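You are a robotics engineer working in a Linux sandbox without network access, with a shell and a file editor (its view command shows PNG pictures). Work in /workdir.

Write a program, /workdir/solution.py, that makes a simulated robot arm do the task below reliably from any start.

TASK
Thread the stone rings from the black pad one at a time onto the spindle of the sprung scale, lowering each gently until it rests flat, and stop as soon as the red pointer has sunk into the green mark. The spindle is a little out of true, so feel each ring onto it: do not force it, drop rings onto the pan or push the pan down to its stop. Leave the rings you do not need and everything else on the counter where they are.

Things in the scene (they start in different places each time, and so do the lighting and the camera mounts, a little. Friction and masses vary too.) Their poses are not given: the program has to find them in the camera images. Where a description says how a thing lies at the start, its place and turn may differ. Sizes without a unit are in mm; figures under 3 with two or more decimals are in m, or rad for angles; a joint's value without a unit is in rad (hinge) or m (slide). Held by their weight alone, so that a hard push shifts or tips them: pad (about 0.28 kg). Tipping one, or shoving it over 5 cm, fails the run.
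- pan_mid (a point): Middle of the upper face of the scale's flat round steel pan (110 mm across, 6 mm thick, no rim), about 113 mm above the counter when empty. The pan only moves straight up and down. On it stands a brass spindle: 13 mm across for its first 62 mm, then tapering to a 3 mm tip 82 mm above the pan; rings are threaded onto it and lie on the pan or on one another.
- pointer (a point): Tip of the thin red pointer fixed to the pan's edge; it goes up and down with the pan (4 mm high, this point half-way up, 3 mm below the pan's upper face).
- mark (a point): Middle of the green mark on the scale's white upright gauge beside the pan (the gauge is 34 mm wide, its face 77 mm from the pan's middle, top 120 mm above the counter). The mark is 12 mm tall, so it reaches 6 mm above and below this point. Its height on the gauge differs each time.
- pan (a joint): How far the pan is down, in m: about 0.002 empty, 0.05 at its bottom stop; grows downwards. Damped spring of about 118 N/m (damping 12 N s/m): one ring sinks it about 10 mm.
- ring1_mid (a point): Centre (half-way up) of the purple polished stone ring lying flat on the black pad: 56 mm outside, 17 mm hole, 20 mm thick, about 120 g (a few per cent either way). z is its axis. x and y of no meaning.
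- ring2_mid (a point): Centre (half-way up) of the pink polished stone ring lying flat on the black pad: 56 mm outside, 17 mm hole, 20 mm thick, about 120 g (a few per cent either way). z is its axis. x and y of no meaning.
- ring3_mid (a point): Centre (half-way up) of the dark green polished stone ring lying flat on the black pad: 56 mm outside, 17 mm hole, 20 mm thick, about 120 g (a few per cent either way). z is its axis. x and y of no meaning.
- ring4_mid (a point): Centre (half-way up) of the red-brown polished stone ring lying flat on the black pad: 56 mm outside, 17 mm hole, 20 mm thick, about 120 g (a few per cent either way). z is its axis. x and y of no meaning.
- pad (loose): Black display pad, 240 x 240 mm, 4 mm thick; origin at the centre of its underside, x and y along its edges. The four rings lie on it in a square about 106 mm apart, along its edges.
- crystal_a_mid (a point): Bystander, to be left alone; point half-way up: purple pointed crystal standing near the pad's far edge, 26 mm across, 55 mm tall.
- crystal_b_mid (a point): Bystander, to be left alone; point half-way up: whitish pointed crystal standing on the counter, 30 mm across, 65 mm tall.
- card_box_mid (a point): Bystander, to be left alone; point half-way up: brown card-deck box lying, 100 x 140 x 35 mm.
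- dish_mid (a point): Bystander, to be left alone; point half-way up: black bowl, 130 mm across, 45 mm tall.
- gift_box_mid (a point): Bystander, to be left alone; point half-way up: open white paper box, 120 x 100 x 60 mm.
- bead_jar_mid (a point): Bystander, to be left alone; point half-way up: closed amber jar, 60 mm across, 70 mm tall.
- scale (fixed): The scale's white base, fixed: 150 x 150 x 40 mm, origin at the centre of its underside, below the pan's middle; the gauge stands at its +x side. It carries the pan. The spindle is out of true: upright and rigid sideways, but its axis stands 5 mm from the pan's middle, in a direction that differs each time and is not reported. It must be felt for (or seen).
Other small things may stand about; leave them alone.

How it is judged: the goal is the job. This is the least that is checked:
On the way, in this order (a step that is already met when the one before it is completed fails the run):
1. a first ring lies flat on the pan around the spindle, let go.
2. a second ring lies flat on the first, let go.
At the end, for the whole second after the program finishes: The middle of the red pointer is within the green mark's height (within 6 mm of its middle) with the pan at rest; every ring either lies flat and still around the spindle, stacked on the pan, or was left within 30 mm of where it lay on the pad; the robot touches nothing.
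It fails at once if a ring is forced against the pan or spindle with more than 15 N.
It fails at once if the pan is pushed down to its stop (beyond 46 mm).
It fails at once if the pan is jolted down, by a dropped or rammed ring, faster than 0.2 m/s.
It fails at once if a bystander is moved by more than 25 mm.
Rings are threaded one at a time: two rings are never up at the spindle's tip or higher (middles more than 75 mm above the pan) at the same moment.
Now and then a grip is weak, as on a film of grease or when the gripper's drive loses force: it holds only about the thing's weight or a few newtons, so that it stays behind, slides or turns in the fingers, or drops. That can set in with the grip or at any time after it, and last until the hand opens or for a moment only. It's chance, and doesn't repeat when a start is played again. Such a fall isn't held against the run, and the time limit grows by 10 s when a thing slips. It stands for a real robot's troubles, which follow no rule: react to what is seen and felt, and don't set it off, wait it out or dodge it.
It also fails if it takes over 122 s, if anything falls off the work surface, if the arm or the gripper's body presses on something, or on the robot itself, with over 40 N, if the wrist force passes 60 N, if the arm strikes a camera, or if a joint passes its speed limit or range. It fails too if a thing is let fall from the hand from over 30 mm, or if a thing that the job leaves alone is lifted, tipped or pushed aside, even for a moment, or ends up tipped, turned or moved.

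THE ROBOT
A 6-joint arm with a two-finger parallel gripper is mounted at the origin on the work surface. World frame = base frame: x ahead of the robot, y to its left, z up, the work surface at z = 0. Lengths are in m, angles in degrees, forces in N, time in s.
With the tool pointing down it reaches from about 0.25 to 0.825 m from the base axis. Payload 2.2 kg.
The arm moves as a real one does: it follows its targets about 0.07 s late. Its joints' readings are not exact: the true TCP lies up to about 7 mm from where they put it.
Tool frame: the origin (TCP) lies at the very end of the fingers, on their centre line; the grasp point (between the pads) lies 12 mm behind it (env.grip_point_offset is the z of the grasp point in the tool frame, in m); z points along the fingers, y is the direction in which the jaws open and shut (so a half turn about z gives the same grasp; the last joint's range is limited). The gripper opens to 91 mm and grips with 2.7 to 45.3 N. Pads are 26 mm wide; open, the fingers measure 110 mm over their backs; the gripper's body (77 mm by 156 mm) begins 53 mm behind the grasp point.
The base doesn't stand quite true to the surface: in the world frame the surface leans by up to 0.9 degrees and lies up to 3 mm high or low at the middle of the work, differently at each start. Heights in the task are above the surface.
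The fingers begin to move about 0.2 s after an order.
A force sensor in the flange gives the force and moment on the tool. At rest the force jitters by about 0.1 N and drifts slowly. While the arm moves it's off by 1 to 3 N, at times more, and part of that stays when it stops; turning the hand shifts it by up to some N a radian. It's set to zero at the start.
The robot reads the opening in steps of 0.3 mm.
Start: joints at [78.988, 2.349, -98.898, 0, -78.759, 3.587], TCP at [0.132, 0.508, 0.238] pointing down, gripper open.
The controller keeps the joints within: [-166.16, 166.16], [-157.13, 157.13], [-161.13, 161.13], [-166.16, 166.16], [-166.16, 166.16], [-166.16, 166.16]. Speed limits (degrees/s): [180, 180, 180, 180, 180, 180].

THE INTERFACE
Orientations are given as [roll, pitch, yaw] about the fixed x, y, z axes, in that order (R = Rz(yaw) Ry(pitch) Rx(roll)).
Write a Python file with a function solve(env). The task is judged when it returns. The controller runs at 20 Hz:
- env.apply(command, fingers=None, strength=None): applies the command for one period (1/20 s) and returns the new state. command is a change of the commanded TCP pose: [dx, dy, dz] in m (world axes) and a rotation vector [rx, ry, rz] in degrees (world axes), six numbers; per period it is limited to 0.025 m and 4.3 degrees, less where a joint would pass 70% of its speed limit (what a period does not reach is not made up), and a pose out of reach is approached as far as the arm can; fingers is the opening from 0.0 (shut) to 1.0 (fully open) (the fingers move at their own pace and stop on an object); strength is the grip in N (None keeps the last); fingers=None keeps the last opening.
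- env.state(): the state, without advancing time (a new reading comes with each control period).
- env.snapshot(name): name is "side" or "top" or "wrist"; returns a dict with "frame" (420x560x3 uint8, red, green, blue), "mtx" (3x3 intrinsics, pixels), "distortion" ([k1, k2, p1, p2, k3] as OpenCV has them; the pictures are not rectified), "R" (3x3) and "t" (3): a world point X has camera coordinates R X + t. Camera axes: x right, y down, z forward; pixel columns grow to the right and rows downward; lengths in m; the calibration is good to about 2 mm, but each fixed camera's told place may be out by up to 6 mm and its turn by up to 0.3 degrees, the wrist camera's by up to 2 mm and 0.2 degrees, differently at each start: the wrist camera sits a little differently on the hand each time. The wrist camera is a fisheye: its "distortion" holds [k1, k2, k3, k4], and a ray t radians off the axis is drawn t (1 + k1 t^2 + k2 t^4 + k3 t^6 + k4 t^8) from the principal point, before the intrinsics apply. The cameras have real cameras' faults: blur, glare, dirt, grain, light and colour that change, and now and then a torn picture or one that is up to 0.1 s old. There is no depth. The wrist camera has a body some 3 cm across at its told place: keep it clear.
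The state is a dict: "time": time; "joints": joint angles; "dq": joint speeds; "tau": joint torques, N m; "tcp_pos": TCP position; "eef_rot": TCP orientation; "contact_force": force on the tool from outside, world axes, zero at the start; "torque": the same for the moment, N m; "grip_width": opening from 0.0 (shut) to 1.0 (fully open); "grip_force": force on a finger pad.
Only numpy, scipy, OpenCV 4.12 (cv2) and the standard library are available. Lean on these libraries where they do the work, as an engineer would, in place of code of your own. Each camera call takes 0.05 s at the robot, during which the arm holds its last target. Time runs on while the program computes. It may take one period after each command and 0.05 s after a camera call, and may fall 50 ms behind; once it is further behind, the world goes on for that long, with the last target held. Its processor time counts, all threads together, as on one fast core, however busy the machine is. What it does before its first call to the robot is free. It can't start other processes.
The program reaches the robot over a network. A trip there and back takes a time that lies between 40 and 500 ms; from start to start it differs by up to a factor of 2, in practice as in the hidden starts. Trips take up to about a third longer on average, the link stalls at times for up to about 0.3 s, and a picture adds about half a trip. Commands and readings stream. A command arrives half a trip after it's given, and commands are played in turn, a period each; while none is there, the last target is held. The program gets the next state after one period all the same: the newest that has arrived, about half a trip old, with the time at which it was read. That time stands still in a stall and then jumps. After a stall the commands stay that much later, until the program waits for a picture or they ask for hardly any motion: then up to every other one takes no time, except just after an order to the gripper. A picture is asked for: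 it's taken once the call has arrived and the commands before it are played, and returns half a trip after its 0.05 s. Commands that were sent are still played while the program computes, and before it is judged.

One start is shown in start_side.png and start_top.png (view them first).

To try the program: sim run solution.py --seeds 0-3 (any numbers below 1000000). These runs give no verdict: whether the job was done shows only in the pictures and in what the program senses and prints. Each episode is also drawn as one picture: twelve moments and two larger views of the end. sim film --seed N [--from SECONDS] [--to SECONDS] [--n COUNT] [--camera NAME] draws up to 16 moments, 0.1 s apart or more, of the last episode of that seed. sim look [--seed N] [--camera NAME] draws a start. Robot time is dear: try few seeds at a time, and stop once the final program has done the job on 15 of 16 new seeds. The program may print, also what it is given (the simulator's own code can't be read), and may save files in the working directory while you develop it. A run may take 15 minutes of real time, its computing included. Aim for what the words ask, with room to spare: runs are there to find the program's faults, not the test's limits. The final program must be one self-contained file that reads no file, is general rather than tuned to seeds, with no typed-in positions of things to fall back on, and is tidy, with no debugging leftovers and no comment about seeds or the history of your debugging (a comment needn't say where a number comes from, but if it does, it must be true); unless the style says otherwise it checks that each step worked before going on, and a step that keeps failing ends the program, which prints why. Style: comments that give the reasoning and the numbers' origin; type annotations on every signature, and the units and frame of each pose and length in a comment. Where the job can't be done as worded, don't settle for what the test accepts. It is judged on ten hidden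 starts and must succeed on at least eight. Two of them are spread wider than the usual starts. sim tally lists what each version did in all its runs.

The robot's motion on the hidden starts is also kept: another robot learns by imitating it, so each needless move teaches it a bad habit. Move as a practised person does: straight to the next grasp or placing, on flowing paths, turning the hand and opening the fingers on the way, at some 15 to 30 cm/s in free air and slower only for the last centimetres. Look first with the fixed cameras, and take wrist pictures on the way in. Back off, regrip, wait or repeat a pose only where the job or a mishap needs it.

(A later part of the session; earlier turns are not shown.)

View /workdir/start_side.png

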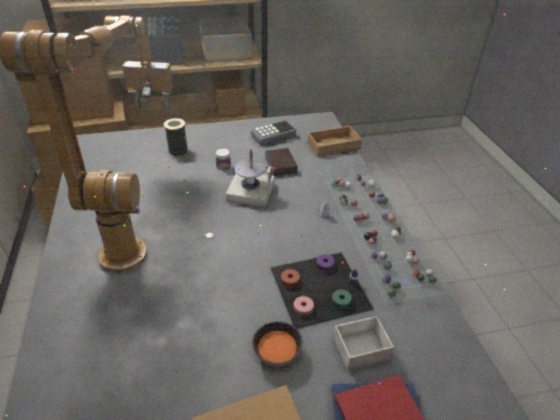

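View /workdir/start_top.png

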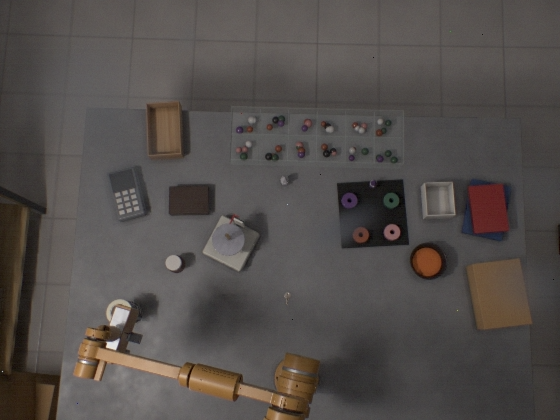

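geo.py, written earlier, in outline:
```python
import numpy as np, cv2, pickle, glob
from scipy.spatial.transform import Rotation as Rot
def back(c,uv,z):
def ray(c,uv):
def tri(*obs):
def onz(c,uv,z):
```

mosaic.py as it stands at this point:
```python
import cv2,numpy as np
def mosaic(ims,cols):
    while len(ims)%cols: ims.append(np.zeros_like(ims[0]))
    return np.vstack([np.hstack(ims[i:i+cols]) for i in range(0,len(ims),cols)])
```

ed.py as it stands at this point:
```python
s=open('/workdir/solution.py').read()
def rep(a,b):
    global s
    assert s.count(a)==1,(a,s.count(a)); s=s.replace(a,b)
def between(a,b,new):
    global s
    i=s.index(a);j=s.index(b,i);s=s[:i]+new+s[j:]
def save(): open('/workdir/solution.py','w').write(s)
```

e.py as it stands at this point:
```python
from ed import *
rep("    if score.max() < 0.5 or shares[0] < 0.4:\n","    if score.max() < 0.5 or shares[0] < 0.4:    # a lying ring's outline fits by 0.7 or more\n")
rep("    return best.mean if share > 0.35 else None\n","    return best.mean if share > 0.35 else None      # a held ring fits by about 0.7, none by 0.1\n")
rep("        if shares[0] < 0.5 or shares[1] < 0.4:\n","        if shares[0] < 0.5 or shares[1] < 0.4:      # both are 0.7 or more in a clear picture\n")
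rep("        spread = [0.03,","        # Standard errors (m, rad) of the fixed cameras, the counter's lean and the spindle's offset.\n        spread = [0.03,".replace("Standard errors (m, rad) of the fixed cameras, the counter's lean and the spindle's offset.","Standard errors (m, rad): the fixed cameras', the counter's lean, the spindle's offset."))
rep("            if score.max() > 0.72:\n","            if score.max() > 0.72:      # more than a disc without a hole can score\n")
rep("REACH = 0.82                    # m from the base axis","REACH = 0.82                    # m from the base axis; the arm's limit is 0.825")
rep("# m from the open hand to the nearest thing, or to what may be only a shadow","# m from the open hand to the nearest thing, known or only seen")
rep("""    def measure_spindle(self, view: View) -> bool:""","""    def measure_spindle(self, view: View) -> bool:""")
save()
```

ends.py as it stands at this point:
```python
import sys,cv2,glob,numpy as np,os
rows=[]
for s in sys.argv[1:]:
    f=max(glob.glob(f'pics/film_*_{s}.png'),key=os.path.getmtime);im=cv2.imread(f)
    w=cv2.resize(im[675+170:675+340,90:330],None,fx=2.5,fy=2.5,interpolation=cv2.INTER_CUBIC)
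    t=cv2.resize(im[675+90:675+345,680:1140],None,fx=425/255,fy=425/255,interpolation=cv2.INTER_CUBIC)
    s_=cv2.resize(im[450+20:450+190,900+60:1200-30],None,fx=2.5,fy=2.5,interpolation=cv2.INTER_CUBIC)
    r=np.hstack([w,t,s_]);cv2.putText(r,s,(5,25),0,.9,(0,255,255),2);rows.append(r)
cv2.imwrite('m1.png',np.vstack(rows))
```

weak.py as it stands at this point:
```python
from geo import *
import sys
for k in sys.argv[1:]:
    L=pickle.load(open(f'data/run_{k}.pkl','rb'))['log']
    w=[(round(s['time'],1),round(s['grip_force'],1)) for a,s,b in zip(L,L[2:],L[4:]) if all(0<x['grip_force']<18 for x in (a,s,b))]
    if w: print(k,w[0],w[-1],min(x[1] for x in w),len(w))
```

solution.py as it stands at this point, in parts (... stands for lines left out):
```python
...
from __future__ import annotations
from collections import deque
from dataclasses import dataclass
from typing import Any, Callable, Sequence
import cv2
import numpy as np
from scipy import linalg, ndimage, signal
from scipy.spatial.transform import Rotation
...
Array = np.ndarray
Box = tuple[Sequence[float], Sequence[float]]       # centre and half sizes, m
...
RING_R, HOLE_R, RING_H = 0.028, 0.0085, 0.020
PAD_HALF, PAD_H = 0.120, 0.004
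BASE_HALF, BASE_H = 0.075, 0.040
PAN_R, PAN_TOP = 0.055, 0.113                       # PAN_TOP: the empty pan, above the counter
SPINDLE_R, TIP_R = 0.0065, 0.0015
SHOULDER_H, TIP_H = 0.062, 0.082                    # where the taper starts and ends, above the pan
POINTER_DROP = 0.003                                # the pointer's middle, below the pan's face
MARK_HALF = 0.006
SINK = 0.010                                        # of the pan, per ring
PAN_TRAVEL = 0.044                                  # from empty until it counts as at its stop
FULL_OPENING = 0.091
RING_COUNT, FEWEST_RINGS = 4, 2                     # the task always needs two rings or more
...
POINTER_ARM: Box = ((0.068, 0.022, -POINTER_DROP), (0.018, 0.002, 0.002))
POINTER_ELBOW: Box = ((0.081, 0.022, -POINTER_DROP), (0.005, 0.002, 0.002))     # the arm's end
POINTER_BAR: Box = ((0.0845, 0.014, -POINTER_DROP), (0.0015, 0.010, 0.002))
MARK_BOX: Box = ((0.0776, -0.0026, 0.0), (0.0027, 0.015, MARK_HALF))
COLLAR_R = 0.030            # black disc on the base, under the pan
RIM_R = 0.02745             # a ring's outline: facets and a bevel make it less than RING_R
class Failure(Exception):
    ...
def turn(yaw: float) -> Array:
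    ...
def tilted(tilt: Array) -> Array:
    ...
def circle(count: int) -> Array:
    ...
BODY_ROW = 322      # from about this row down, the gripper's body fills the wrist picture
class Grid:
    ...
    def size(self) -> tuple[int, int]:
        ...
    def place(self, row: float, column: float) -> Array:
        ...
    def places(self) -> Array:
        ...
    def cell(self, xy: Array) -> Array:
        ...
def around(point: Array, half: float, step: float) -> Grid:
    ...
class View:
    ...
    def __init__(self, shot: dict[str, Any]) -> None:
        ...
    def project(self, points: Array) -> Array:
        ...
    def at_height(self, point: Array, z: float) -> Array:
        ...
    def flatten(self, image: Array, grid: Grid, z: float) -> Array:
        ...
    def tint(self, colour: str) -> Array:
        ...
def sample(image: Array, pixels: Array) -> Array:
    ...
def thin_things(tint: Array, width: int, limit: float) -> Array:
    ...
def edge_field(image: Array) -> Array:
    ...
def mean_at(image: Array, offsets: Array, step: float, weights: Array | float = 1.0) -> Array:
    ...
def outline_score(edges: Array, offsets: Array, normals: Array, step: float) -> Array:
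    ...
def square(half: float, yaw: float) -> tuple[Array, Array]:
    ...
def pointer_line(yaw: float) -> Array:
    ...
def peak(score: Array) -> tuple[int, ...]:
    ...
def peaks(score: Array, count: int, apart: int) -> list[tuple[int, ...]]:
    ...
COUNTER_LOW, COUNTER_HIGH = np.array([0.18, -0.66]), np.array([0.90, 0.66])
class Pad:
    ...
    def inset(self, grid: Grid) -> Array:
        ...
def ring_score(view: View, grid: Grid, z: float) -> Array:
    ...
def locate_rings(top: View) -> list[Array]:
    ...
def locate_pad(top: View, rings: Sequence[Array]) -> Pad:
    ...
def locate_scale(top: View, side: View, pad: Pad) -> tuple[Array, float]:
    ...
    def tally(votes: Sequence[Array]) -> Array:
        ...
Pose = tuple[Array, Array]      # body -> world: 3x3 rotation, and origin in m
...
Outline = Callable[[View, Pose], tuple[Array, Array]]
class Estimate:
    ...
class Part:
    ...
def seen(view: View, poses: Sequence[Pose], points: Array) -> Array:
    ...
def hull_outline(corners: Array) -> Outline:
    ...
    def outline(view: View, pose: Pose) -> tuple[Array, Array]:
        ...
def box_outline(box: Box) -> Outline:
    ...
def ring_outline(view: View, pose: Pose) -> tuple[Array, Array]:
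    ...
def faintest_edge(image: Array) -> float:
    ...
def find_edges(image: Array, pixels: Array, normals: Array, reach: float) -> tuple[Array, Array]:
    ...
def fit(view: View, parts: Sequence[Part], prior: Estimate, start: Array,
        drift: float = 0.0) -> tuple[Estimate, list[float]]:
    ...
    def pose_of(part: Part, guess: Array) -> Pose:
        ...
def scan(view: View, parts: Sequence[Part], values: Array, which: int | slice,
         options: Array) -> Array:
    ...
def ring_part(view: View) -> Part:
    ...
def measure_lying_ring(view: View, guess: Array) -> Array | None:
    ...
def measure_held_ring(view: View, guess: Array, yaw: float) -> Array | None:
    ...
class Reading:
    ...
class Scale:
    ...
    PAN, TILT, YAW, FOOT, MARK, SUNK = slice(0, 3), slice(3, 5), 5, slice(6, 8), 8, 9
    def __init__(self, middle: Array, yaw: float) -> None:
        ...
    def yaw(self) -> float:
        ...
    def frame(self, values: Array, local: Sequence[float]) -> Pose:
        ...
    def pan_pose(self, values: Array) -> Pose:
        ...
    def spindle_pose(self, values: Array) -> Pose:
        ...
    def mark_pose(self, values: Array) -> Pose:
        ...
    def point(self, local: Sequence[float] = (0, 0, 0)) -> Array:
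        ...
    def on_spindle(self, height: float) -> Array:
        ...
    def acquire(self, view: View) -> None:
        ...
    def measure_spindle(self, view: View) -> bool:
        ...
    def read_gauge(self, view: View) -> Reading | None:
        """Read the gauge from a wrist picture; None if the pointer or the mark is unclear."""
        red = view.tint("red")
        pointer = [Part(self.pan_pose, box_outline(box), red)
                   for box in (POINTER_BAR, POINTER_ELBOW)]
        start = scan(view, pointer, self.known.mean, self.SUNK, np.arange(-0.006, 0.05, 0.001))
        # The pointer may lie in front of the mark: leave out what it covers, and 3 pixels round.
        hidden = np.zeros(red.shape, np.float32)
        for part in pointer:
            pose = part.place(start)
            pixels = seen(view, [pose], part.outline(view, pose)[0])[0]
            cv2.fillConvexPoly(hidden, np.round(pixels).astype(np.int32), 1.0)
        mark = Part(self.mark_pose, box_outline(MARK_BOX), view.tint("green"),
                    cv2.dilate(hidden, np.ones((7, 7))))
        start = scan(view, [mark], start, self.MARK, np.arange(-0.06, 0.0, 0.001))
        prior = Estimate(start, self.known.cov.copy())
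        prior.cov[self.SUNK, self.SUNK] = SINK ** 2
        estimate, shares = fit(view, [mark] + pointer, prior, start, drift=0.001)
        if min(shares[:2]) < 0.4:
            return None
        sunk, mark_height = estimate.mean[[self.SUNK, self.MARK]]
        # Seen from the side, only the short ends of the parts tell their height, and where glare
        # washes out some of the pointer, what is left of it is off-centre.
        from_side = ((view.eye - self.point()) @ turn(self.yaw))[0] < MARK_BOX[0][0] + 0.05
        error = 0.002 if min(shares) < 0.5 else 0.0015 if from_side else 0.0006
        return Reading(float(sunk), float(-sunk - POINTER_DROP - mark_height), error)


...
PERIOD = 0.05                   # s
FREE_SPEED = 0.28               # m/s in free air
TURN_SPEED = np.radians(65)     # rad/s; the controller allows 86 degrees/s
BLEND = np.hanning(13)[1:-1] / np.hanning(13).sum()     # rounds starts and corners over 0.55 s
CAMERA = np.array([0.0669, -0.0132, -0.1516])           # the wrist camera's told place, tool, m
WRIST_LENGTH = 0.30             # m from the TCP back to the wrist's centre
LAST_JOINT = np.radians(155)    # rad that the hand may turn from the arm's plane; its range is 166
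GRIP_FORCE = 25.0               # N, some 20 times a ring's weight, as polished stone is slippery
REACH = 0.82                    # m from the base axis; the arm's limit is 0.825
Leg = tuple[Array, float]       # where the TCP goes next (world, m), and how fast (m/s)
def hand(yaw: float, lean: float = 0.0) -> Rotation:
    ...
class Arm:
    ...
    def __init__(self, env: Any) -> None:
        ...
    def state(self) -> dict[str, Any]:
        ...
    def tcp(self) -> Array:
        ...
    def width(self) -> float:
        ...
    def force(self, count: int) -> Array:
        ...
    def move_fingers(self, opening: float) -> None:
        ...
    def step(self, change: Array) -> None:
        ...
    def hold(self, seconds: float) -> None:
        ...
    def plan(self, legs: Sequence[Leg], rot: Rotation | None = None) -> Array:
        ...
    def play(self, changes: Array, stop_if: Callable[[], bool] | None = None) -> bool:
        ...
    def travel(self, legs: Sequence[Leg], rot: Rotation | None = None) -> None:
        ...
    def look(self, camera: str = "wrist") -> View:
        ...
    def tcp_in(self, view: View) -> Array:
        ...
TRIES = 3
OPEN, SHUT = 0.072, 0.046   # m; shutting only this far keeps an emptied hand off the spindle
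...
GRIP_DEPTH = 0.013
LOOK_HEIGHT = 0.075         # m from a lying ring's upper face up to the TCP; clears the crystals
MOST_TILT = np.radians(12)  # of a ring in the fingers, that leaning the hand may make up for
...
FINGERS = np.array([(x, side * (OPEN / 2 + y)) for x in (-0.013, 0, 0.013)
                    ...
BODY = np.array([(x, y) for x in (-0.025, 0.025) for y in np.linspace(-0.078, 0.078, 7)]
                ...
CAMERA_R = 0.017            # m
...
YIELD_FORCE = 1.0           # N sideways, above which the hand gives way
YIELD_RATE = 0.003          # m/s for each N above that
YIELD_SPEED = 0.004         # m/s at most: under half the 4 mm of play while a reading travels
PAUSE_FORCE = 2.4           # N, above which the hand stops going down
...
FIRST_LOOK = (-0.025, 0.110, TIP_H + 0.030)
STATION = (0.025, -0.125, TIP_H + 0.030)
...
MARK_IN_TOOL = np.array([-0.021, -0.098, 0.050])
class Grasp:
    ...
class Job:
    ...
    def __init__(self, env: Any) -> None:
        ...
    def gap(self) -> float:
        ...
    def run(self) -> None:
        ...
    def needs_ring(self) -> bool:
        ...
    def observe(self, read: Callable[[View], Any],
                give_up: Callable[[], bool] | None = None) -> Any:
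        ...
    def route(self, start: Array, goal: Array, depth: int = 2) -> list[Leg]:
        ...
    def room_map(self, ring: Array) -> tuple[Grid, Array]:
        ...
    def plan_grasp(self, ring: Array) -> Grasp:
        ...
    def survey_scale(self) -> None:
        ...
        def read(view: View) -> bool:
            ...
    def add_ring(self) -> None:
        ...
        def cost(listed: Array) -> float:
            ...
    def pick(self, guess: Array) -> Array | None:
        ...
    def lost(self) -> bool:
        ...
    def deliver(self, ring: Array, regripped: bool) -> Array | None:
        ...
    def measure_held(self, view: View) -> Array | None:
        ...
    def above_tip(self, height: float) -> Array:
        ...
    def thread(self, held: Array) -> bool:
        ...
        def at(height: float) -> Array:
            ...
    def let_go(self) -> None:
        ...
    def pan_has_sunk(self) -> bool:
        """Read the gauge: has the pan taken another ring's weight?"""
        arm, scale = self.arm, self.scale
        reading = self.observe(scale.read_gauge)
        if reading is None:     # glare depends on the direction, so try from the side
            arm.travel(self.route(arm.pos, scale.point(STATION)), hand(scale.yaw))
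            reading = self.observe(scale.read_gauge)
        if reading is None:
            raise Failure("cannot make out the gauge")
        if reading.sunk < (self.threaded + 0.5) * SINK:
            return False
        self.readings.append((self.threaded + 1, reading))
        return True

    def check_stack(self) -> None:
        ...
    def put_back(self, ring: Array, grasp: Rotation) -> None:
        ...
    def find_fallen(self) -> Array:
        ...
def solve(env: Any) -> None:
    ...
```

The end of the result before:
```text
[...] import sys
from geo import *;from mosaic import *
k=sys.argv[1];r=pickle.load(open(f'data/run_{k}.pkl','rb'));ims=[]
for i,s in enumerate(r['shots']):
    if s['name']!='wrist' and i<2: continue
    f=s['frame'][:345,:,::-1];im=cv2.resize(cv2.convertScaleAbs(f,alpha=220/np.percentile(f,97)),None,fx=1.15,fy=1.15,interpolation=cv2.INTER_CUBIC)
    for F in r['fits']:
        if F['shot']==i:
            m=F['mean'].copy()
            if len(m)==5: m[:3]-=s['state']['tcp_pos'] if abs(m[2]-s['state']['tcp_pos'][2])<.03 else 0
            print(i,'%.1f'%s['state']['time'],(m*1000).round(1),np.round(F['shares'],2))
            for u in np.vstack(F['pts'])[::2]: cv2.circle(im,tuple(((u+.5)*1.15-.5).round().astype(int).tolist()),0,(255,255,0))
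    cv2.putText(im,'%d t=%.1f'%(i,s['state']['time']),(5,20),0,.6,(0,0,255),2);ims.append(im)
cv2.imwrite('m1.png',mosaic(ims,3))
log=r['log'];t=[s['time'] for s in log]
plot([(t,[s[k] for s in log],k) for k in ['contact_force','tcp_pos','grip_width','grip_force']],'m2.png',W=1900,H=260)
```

```bash
cd /workdir && cat > gz.py <<'EOF'
import sys
from geo import *;from mosaic import *
ims=[]
for k in sys.argv[1:]:
  r=pickle.load(open(f'data/run_{k}.pkl','rb'))
  for F in r['fits']:
    if len(F['mean'])==10 and F['sd'][9]>1e-4:
        s=r['shots'][F['shot']];c=np.vstack(F['pts']).mean(0).astype(int);Z=6
        f=cv2.getRectSubPix(np.ascontiguousarray(s['frame'][...,::-1]),(100,70),tuple(c.astype(float)))
        im=cv2.resize(f,None,fx=Z,fy=Z,interpolation=cv2.INTER_CUBIC)
        for u in np.vstack(F['pts']): cv2.circle(im,tuple(((u-c+[49.5,34.5]+.5)*Z).round().astype(int).tolist()),1,(255,255,0),-1)
        m=F['mean'];cv2.putText(im,'%s sunk %.1f mark %.1f'%(k,m[9]*1e3,m[8]*1e3),(5,20),0,.7,(0,0,255),2);ims.append(im)
cv2.imwrite('m1.png',mosaic(ims,3))
EOF
python gz.py 90178
```

View /workdir/m1.png

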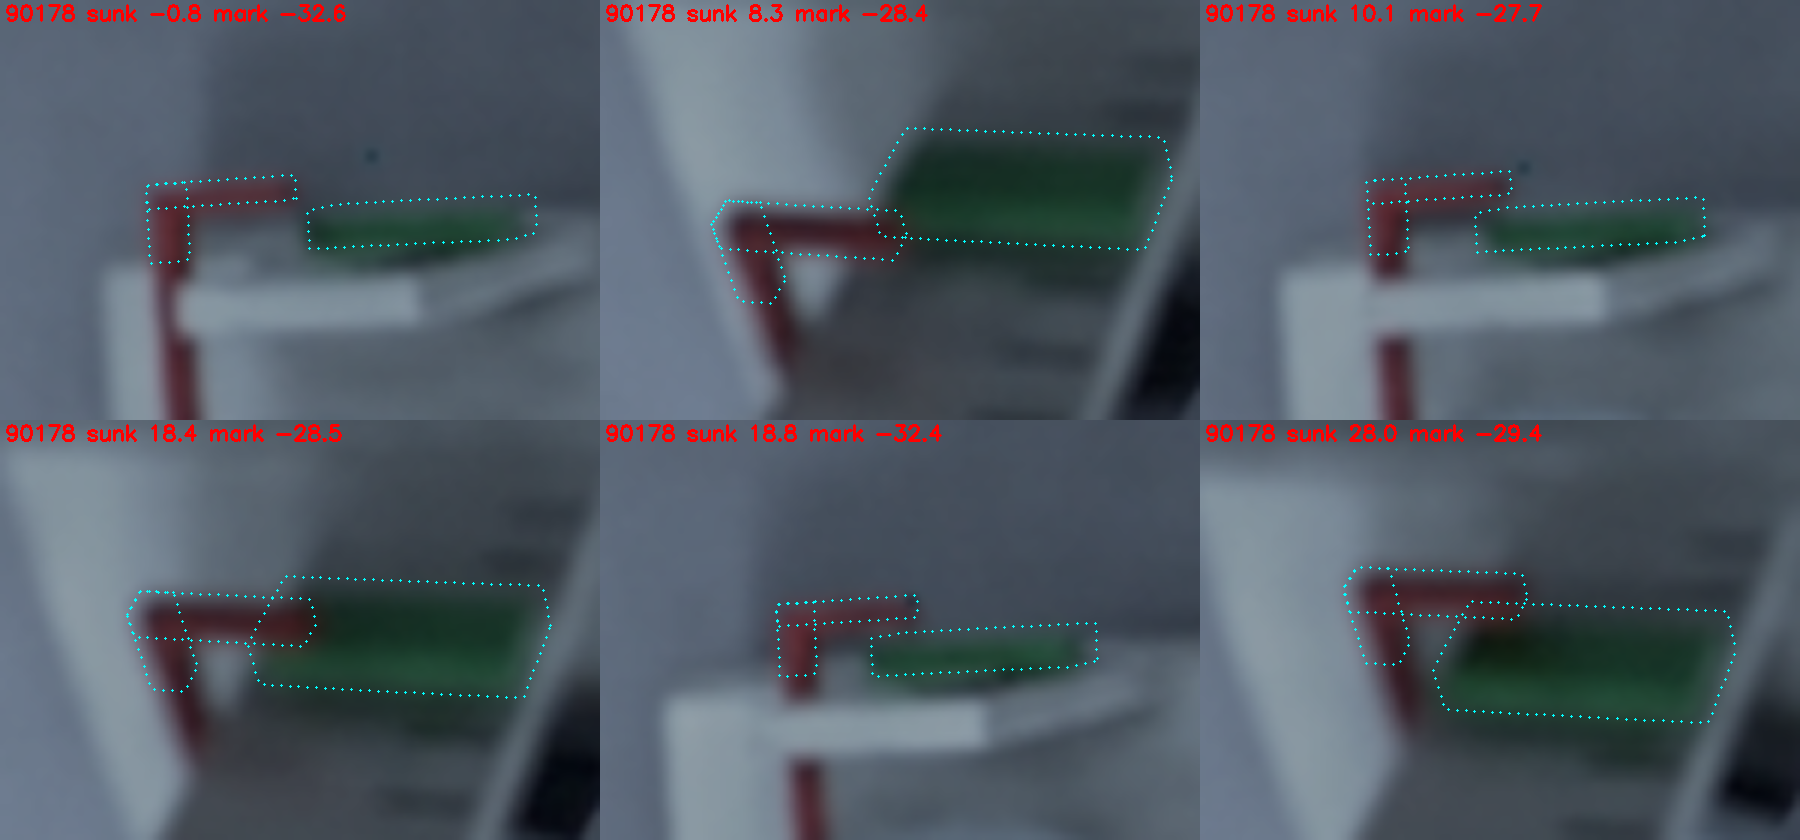

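```bash
cd /workdir && cat > mono.py <<'EOF'
import sys,importlib
import solution as S
from solution import *
from geo import *
rng=np.random.default_rng(0)
tot=bad=rej=0
for f in (sorted(glob.glob('data/run_*')) if len(sys.argv)<2 else [f'data/run_{k}.pkl' for k in sys.argv[1:]]):
    r=pickle.load(open(f,'rb'));sc=Scale(np.zeros(2),0);sh=r['shots']
    F=[x for x in r['fits'] if len(x['mean'])==10 and x['sd'][9]<1e-4]
    if len(F)<2: continue
    sc.known=Estimate(F[0]['mean'].copy(),np.diag(np.square([.01,.01,.01,.007,.007,.1,.004,.004,.02,1e-5])))
    assert sc.measure_spindle(View(sh[F[0]['shot']])) and sc.measure_spindle(View(sh[F[-1]['shot']]))
    print(f[9:14])
    for i,s in enumerate(sh):
        if i<F[-1]['shot'] or s['name']!='wrist' or s.get('tag')=='over': continue
        v=View(s);e=(v.eye-sc.point())@turn(sc.yaw)
        if not(e[0]>.07 and abs(e[1])<.15 and (e[2]>.24 or e[0]>.15) and s['state']['tcp_pos'][2]>.11): continue
        o=[];ss=[]
        for k in range(16):
            s2=dict(s);s2['frame']=np.clip(s['frame']+rng.normal(0,1.5,s['frame'].shape),0,255);s2['t']=np.array(s['t'])+rng.normal(0,.0007,3)
            g=sc.read_gauge(View(s2))
            if g is None: rej+=1;continue
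            n=round(g.sunk/.01);o.append(g.gap*1e3+10*n);ss.append(g.sunk*1e3-10*n)
        o=np.array(o);tot+=16
        if len(o): 
            b=int((abs(o-np.median(o))>2.5).sum());bad+=b
            print('   %s n=%d gap0 %5.1f [%5.1f %5.1f] sunk err %4.1f bad %d rej %d'%('B' if e[0]<.127 else 'G',n,np.median(o),o.min(),o.max(),np.median(ss),b,16-len(o)))
print(tot,bad,rej)
EOF
time python mono.py > mono0.txt; cat mono0.txt
```

```text
12209
   B n=0 gap0  23.6 [ 21.2  27.5] sunk err  1.2 bad 2 rej 0
   G n=1 gap0  20.4 [ 19.4  23.3] sunk err -0.0 bad 1 rej 3
   B n=1 gap0  23.0 [ 20.3  26.3] sunk err  2.3 bad 2 rej 0
   G n=2 gap0  21.1 [ 20.5  24.1] sunk err -0.2 bad 2 rej 3
   G n=2 gap0  22.7 [ 22.2  23.8] sunk err  1.7 bad 0 rej 0
19417
   B n=0 gap0  32.9 [ 27.7  33.6] sunk err -0.5 bad 3 rej 0
   G n=1 gap0  31.4 [ 31.0  31.9] sunk err  0.1 bad 0 rej 0
   B n=1 gap0  46.4 [ 31.3  51.7] sunk err  1.9 bad 8 rej 0
   B n=1 gap0  41.4 [ 35.2  47.8] sunk err  1.2 bad 9 rej 0
   B n=1 gap0  45.8 [ 30.8  50.2] sunk err  1.3 bad 9 rej 1
   B n=1 gap0  44.3 [ 31.5  48.1] sunk err  0.6 bad 4 rej 0
23218
   B n=0 gap0  22.2 [ 20.2  23.7] sunk err -1.8 bad 0 rej 0
   G n=1 gap0  23.2 [ 22.9  24.4] sunk err  0.1 bad 0 rej 0
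   B n=1 gap0  21.8 [ 20.6  23.3] sunk err -1.0 bad 0 rej 0
   G n=2 gap0  22.9 [ 22.3  23.6] sunk err  0.2 bad 0 rej 0
33596
   B n=0 gap0  26.3 [ 23.8  28.5] sunk err  0.6 bad 1 rej 0
   G n=1 gap0  24.6 [ 24.0  25.0] sunk err  0.6 bad 0 rej 0
   B n=1 gap0  23.4 [ 21.0  26.4] sunk err  1.8 bad 1 rej 0
   G n=2 gap0  23.7 [ 23.3  24.3] sunk err  0.7 bad 0 rej 0
36604
   B n=0 gap0  33.3 [ 32.3  34.4] sunk err -0.7 bad 0 rej 0
   B n=0 gap0  33.5 [ 31.9  35.1] sunk err -1.3 bad 0 rej 0
   G n=1 gap0  33.8 [ 33.5  34.1] sunk err -0.8 bad 0 rej 0
   B n=1 gap0  33.6 [ 32.6  35.5] sunk err -0.9 bad 0 rej 0
   G n=1 gap0  34.1 [ 33.7  34.6] sunk err -0.6 bad 0 rej 0
   G n=1 gap0  33.9 [ 33.7  34.2] sunk err -1.0 bad 0 rej 0
   B n=1 gap0  33.7 [ 32.5  34.8] sunk err -1.4 bad 0 rej 0
   G n=2 gap0  34.2 [ 33.8  34.6] sunk err -0.9 bad 0 rej 0
   B n=2 gap0  34.7 [ 33.6  35.7] sunk err -1.6 bad 0 rej 0
   G n=3 gap0  34.0 [ 33.2  34.3] sunk err -0.3 bad 0 rej 0
41380
   B n=0 gap0  31.2 [ 26.7  35.1] sunk err  0.6 bad 4 rej 0
   G n=1 gap0  28.8 [ 28.4  29.8] sunk err -0.4 bad 0 rej 0
   B n=1 gap0  31.3 [ 26.4  37.2] sunk err  0.8 bad 8 rej 0
   G n=2 gap0  28.8 [ 27.9  29.7] sunk err -0.6 bad 0 rej 0
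   B n=2 gap0  29.0 [ 26.8  30.8] sunk err  0.8 bad 0 rej 0
   G n=3 gap0  29.0 [ 27.9  30.0] sunk err -0.5 bad 0 rej 0
52138
   B n=0 gap0  21.8 [ 14.1  31.4] sunk err  1.1 bad 6 rej 0
   G n=1 gap0  19.7 [ 19.3  20.2] sunk err  1.0 bad 0 rej 0
   B n=1 gap0  20.6 [ 17.5  30.5] sunk err  1.5 bad 2 rej 0
   G n=2 gap0  20.5 [ 20.1  21.6] sunk err  0.7 bad 0 rej 0
53209
   B n=0 gap0  25.0 [ 12.9  27.0] sunk err -1.5 bad 1 rej 0
   G n=1 gap0  26.5 [ 26.0  27.0] sunk err  0.2 bad 0 rej 0
   B n=1 gap0  26.3 [ 23.5  31.2] sunk err  0.8 bad 2 rej 0
   G n=2 gap0  26.4 [ 26.1  26.9] sunk err -0.4 bad 0 rej 0
   B n=2 gap0  25.5 [ 24.3  28.1] sunk err -0.1 bad 1 rej 0
   G n=3 gap0  27.0 [ 26.4  27.4] sunk err -0.9 bad 0 rej 0
54089
   B n=0 gap0  25.4 [ 21.8  32.2] sunk err  1.2 bad 8 rej 0
   G n=1 gap0  27.2 [ 27.0  28.4] sunk err  1.2 bad 0 rej 0
   B n=1 gap0  28.5 [ 23.2  32.7] sunk err  1.2 bad 5 rej 0
   G n=2 gap0  26.5 [ 26.1  27.2] sunk err  1.5 bad 0 rej 0
   B n=2 gap0  27.5 [ 25.2  30.1] sunk err  1.5 bad 1 rej 0
   G n=3 gap0  26.8 [ 26.4  28.0] sunk err  1.5 bad 0 rej 0
64854
   B n=0 gap0  24.8 [ 21.0  27.2] sunk err -0.0 bad 4 rej 0
   G n=1 gap0  26.4 [ 26.1  26.6] sunk err -0.8 bad 0 rej 0
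   B n=1 gap0  26.9 [ 21.3  31.7] sunk err -1.5 bad 9 rej 0
   G n=2 gap0  26.0 [ 25.9  26.3] sunk err -0.4 bad 0 rej 0
   B n=2 gap0  26.0 [ 24.9  27.5] sunk err -0.2 bad 0 rej 0
   G n=3 gap0  26.0 [ 25.8  26.3] sunk err -0.1 bad 0 rej 0
71913
   B n=0 gap0  22.0 [ 19.2  26.1] sunk err -0.4 bad 3 rej 0
   G n=1 gap0  22.5 [ 22.0  23.5] sunk err  0.7 bad 0 rej 0
   B n=1 gap0  21.1 [ 17.9  23.4] sunk err -0.1 bad 1 rej 0
   G n=2 gap0  24.0 [ 22.6  24.3] sunk err  0.2 bad 0 rej 0
72725
   B n=0 gap0  21.6 [ 19.3  23.1] sunk err  0.8 bad 0 rej 0
   G n=1 gap0  20.8 [ 20.4  21.2] sunk err -0.2 bad 0 rej 0
   B n=1 gap0  21.8 [ 20.1  23.8] sunk err  0.2 bad 0 rej 0
   G n=2 gap0  21.3 [ 21.1  21.9] sunk err  0.2 bad 0 rej 0
   G n=2 gap0  21.3 [ 20.6  22.1] sunk err -0.3 bad 0 rej 0
85955
   B n=0 gap0  22.8 [ 19.9  27.2] sunk err  0.3 bad 4 rej 0
   G n=1 gap0  21.8 [ 21.4  22.5] sunk err  1.6 bad 0 rej 0
   B n=1 gap0  20.2 [ 17.6  31.1] sunk err  0.9 bad 7 rej 0
   G n=2 gap0  22.2 [ 21.9  22.9] sunk err  0.5 bad 0 rej 0
90178
   B n=0 gap0  25.8 [ 21.5  32.1] sunk err -0.2 bad 6 rej 0
   G n=1 gap0  27.3 [ 26.6  27.9] sunk err -1.6 bad 0 rej 0
   B n=1 gap0  24.6 [ 22.7  27.0] sunk err -0.4 bad 0 rej 0
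   G n=2 gap0  27.4 [ 26.4  28.0] sunk err -1.5 bad 0 rej 0
   B n=2 gap0  26.2 [ 22.7  29.4] sunk err -0.7 bad 6 rej 0
   G n=3 gap0  28.2 [ 27.8  29.2] sunk err -2.5 bad 0 rej 0
96349
   B n=0 gap0  32.6 [ 29.6  36.7] sunk err -0.1 bad 3 rej 0
   G n=1 gap0  33.2 [ 32.9  33.7] sunk err -1.4 bad 0 rej 0
   B n=1 gap0  31.7 [ 27.3  35.6] sunk err -0.6 bad 5 rej 0
   G n=2 gap0  32.1 [ 31.7  32.7] sunk err -0.8 bad 0 rej 0
   B n=2 gap0  33.6 [ 31.2  35.3] sunk err -0.7 bad 0 rej 0
   G n=3 gap0  33.2 [ 32.9  33.6] sunk err -1.4 bad 0 rej 0
1312 128 7

real	0m41.385s
user	0m40.481s
sys	0m1.206s
```

```bash
cd /workdir && cat > e.py <<'EOF'
from ed import *
rep('''        # Seen from the side, only the short ends of the parts tell their height, and where glare
        # washes out some of the pointer, what is left of it is off-centre.
''','''        # The errors are the scatter of repeated readings. Seen from the side, only the parts' short
        # ends tell their height; where glare washes out some of the pointer, the rest is off-centre.
''')
rep('''        # The errors are the scatter of repeated readings. Seen from the side, only the parts' short
        # ends tell their height; where glare washes out some of the pointer, the rest is off-centre.
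''','''        # The errors are how much such readings scatter. Seen from the side, only the short ends of
        # the parts tell their height, and where glare washes out some of the pointer, what is left
        # of it is off-centre.
''')
rep("error = 0.002 if min(shares) < 0.5 else 0.0015 if from_side else 0.0006","error = 0.003 if from_side else 0.0012 if min(shares) < 0.5 else 0.0006")
save()
EOF
python e.py; awk 'length>100{print FILENAME": "FNR": "length}' solution.py
cat > fuse.py <<'EOF'
import sys,types
from solution import *
from geo import *
rng=np.random.default_rng(1)
for f in sorted(glob.glob('data/run_*')):
    r=pickle.load(open(f,'rb'));sc=Scale(np.zeros(2),0);sh=r['shots']
    F=[x for x in r['fits'] if len(x['mean'])==10 and x['sd'][9]<1e-4]
    if len(F)<2: continue
    sc.known=Estimate(F[0]['mean'].copy(),np.diag(np.square([.01,.01,.01,.007,.007,.1,.004,.004,.02,1e-5])))
    sc.measure_spindle(View(sh[F[0]['shot']]));sc.measure_spindle(View(sh[F[-1]['shot']]));out={}
    for k in range(10):
        j=types.SimpleNamespace(readings=[],threaded=0)
        for i,s in enumerate(sh):
            if i<F[-1]['shot'] or s['name']!='wrist' or s.get('tag') in('over','gauge'): continue
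            v=View(s);e=(v.eye-sc.point())@turn(sc.yaw)
            if not(e[0]>.07 and abs(e[1])<.15 and (e[2]>.24 or e[0]>.15) and s['state']['tcp_pos'][2]>.11): continue
            s2=dict(s);s2['frame']=np.clip(s['frame']+rng.normal(0,1.5,s['frame'].shape),0,255);s2['t']=np.array(s['t'])+rng.normal(0,.0007,3)
            g=sc.read_gauge(View(s2))
            if g is None: continue
            j.threaded=n=round(g.sunk/.01);j.readings.append((n,g))
            if e[0]>.127: out.setdefault(n,[]).append(Job.gap.fget(j)*1e3)
    print(f[9:14],{n:(round(min(o),1),round(max(o),1)) for n,o in out.items()})
EOF
python fuse.py; md5sum solution.py
```

```text
12209 {2: (0.3, 4.1), 1: (9.6, 15.8)}
19417 {1: (20.9, 22.0)}
23218 {1: (13.0, 13.9), 2: (2.7, 3.6)}
33596 {1: (14.2, 14.8), 2: (3.9, 4.3)}
36604 {1: (23.4, 24.3), 2: (13.8, 14.3), 3: (3.8, 4.2)}
41380 {1: (18.6, 19.9), 2: (8.6, 9.4), 3: (-1.4, -0.5)}
52138 {1: (9.5, 10.6), 2: (0.0, 0.8)}
53209 {1: (16.2, 16.9), 2: (6.2, 6.9), 3: (-3.7, -3.0)}
54089 {1: (17.0, 17.9), 2: (6.7, 7.4), 4: (-13.1, -13.1), 3: (-3.4, -2.7)}
64854 {1: (16.1, 16.6), 2: (6.0, 6.4), 3: (-4.0, -3.8)}
71913 {1: (11.6, 13.3), 2: (2.9, 3.7)}
72725 {1: (10.1, 11.0), 2: (0.8, 1.3)}
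85955 {1: (11.6, 12.5), 2: (1.7, 2.5)}
90178 {1: (16.6, 18.3), 2: (6.5, 7.9), 3: (-2.9, -2.0)}
96349 {1: (22.8, 23.7), 2: (12.4, 12.8), 3: (2.6, 3.3)}
597238f135fc59c8097c4ff35ac7f235  solution.py
```

```bash
cd /workdir && sed -e "s/sunk err %4.1f bad/sunk err %4.1f [%.1f %.1f] bad/; s/np.median(ss),b/np.median(ss),min(ss),max(ss),b/; s/range(16)/range(30)/; s/o=\[\];ss=\[\]/o=[];ss=[]\n        if e[0]<.127: continue/" mono.py > mono2.py; python mono2.py | cut -c1-70
```

```text
12209
   G n=1 gap0  20.0 [ 19.4  25.2] sunk err  0.4 [-2.4 2.8] bad 2 rej -
   G n=2 gap0  22.8 [ 20.5  24.1] sunk err -1.0 [-4.9 3.2] bad 0 rej -
   G n=2 gap0  22.7 [ 22.2  23.8] sunk err  1.1 [-1.9 2.7] bad 0 rej -
19417
   G n=1 gap0  31.4 [ 30.8  32.3] sunk err  0.4 [-1.4 2.8] bad 0 rej -
23218
   G n=1 gap0  23.2 [ 22.6  24.0] sunk err  0.0 [-3.0 1.8] bad 0 rej -
   G n=2 gap0  23.1 [ 21.8  24.2] sunk err  0.4 [-1.5 3.0] bad 0 rej -
33596
   G n=1 gap0  24.5 [ 23.7  25.0] sunk err  0.3 [-1.0 2.3] bad 0 rej -
   G n=2 gap0  23.9 [ 23.2  24.4] sunk err  0.4 [-1.1 3.4] bad 0 rej -
36604
   G n=1 gap0  33.8 [ 33.5  34.3] sunk err -0.7 [-2.9 1.3] bad 0 rej -
   G n=1 gap0  34.1 [ 33.5  34.4] sunk err -0.7 [-2.7 1.3] bad 0 rej -
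   G n=1 gap0  33.9 [ 33.7  34.3] sunk err -0.3 [-2.1 2.1] bad 0 rej -
   G n=2 gap0  34.2 [ 33.9  34.7] sunk err -0.7 [-2.9 1.2] bad 0 rej -
   G n=3 gap0  34.0 [ 33.4  34.4] sunk err -0.4 [-2.9 1.5] bad 0 rej -
41380
   G n=1 gap0  29.1 [ 27.7  30.3] sunk err -0.7 [-2.9 0.8] bad 0 rej -
   G n=2 gap0  28.7 [ 27.7  29.6] sunk err -0.5 [-2.2 1.4] bad 0 rej -
   G n=3 gap0  28.9 [ 27.6  29.8] sunk err -0.2 [-2.2 2.0] bad 0 rej -
52138
   G n=1 gap0  20.0 [ 19.2  20.6] sunk err  0.8 [-1.1 2.9] bad 0 rej -
   G n=2 gap0  20.6 [ 19.6  21.2] sunk err  0.1 [-1.2 1.9] bad 0 rej -
53209
   G n=1 gap0  26.6 [ 26.1  27.0] sunk err -0.3 [-1.6 1.8] bad 0 rej -
   G n=2 gap0  26.4 [ 25.9  27.1] sunk err -0.1 [-2.1 1.4] bad 0 rej -
   G n=3 gap0  27.0 [ 26.5  27.5] sunk err -0.5 [-2.6 1.5] bad 0 rej -
54089
   G n=1 gap0  27.7 [ 26.7  28.8] sunk err  0.9 [-1.2 2.3] bad 0 rej -
   G n=2 gap0  26.8 [ 25.9  27.3] sunk err  1.5 [-0.5 3.0] bad 0 rej -
   G n=3 gap0  26.9 [ 25.7  27.7] sunk err  1.4 [-1.2 3.8] bad 0 rej -
64854
   G n=1 gap0  26.4 [ 26.2  26.7] sunk err -0.5 [-2.4 1.7] bad 0 rej -
   G n=2 gap0  26.0 [ 25.6  26.3] sunk err -0.2 [-1.6 2.0] bad 0 rej -
   G n=3 gap0  26.0 [ 25.7  26.3] sunk err  0.0 [-1.5 2.2] bad 0 rej -
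71913
   G n=1 gap0  22.5 [ 21.8  23.5] sunk err  0.5 [-1.8 2.1] bad 0 rej -
   G n=2 gap0  23.9 [ 23.3  24.6] sunk err -0.2 [-1.5 1.9] bad 0 rej -
72725
   G n=1 gap0  20.8 [ 20.3  21.5] sunk err  0.3 [-2.5 1.8] bad 0 rej -
   G n=2 gap0  21.3 [ 20.8  21.9] sunk err -0.3 [-2.2 1.8] bad 0 rej -
   G n=2 gap0  21.2 [ 20.6  21.8] sunk err -0.3 [-2.9 1.1] bad 0 rej -
85955
   G n=1 gap0  21.8 [ 21.4  22.4] sunk err  1.1 [-1.4 2.8] bad 0 rej -
   G n=2 gap0  22.2 [ 21.7  23.0] sunk err  0.4 [-1.5 2.0] bad 0 rej -
90178
   G n=1 gap0  27.2 [ 26.4  27.9] sunk err -1.2 [-3.0 0.0] bad 0 rej -
   G n=2 gap0  27.2 [ 26.5  28.3] sunk err -1.4 [-3.5 0.1] bad 0 rej -
   G n=3 gap0  28.4 [ 27.5  29.3] sunk err -2.1 [-3.9 0.6] bad 0 rej -
96349
   G n=1 gap0  33.1 [ 32.7  33.9] sunk err -1.8 [-3.0 -0.2] bad 0 rej 
   G n=2 gap0  32.3 [ 31.9  32.7] sunk err -0.9 [-2.2 0.5] bad 0 rej -
   G n=3 gap0  33.1 [ 32.7  34.2] sunk err -1.4 [-2.4 0.2] bad 0 rej -
640 2 9
```

```bash
cd /workdir && cat > e.py <<'EOF'
from ed import *
rep('''        if reading.sunk < (self.threaded + 0.5) * SINK:
            return False
''','''        # The pan's height carries the arm's error of up to 2.5 mm. The pointer's place against the
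        # mark does not, but needs an earlier reading of the gauge's face to compare with.
        falls = [reading.sunk - self.threaded * SINK]
        if self.threaded:
            falls.append(self.gap - reading.gap)
        if np.mean(falls) < SINK / 2:
            return False
''')
save()
EOF
python e.py; awk 'length>100{print FILENAME": "FNR": "length}' solution.py; md5sum solution.py; sim run solution.py --seeds 200-203 | grep -v drawn; python ends.py 200 201 202 203
```

View /workdir/m1.png

```text
dbf7e1a2453c80c30fbfffd388557a46  solution.py
seed 200: ran (46.58 s, 0.92 s of it while the program computed)
  peaks (forces smoothed over 0.04 s; joint_speed as a share of its limit): {'wrist_N': 3.25, 'joint_speed': 0.23}
  printed:
    ring 1 is on: the pointer is +16.0 mm from the mark's middle
    ring 2 is on: the pointer is +5.8 mm from the mark's middle
    ring 3 is on: the pointer is -4.6 mm from the mark's middle
seed 201: ran (44.11 s, 0.87 s of it while the program computed)
  peaks (forces smoothed over 0.04 s; joint_speed as a share of its limit): {'wrist_N': 2.22, 'joint_speed': 0.22}
  printed:
    ring 1 is on: the pointer is +21.9 mm from the mark's middle
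    ring 2 is on: the pointer is +12.0 mm from the mark's middle
    ring 3 is on: the pointer is +2.3 mm from the mark's middle
seed 202: ran (45.07 s, 0.9 s of it while the program computed)
  peaks (forces smoothed over 0.04 s; joint_speed as a share of its limit): {'wrist_N': 2.96, 'joint_speed': 0.35}
  printed:
    ring 1 is on: the pointer is +15.2 mm from the mark's middle
    ring 2 is on: the pointer is +5.2 mm from the mark's middle
    ring 3 is on: the pointer is -5.0 mm from the mark's middle
seed 203: ran (31.72 s, 0.85 s of it while the program computed)
  peaks (forces smoothed over 0.04 s; joint_speed as a share of its limit): {'wrist_N': 2.7, 'joint_speed': 0.18}
  printed:
    ring 1 is on: the pointer is +13.3 mm from the mark's middle
    ring 2 is on: the pointer is +2.9 mm from the mark's middle
4 run
```

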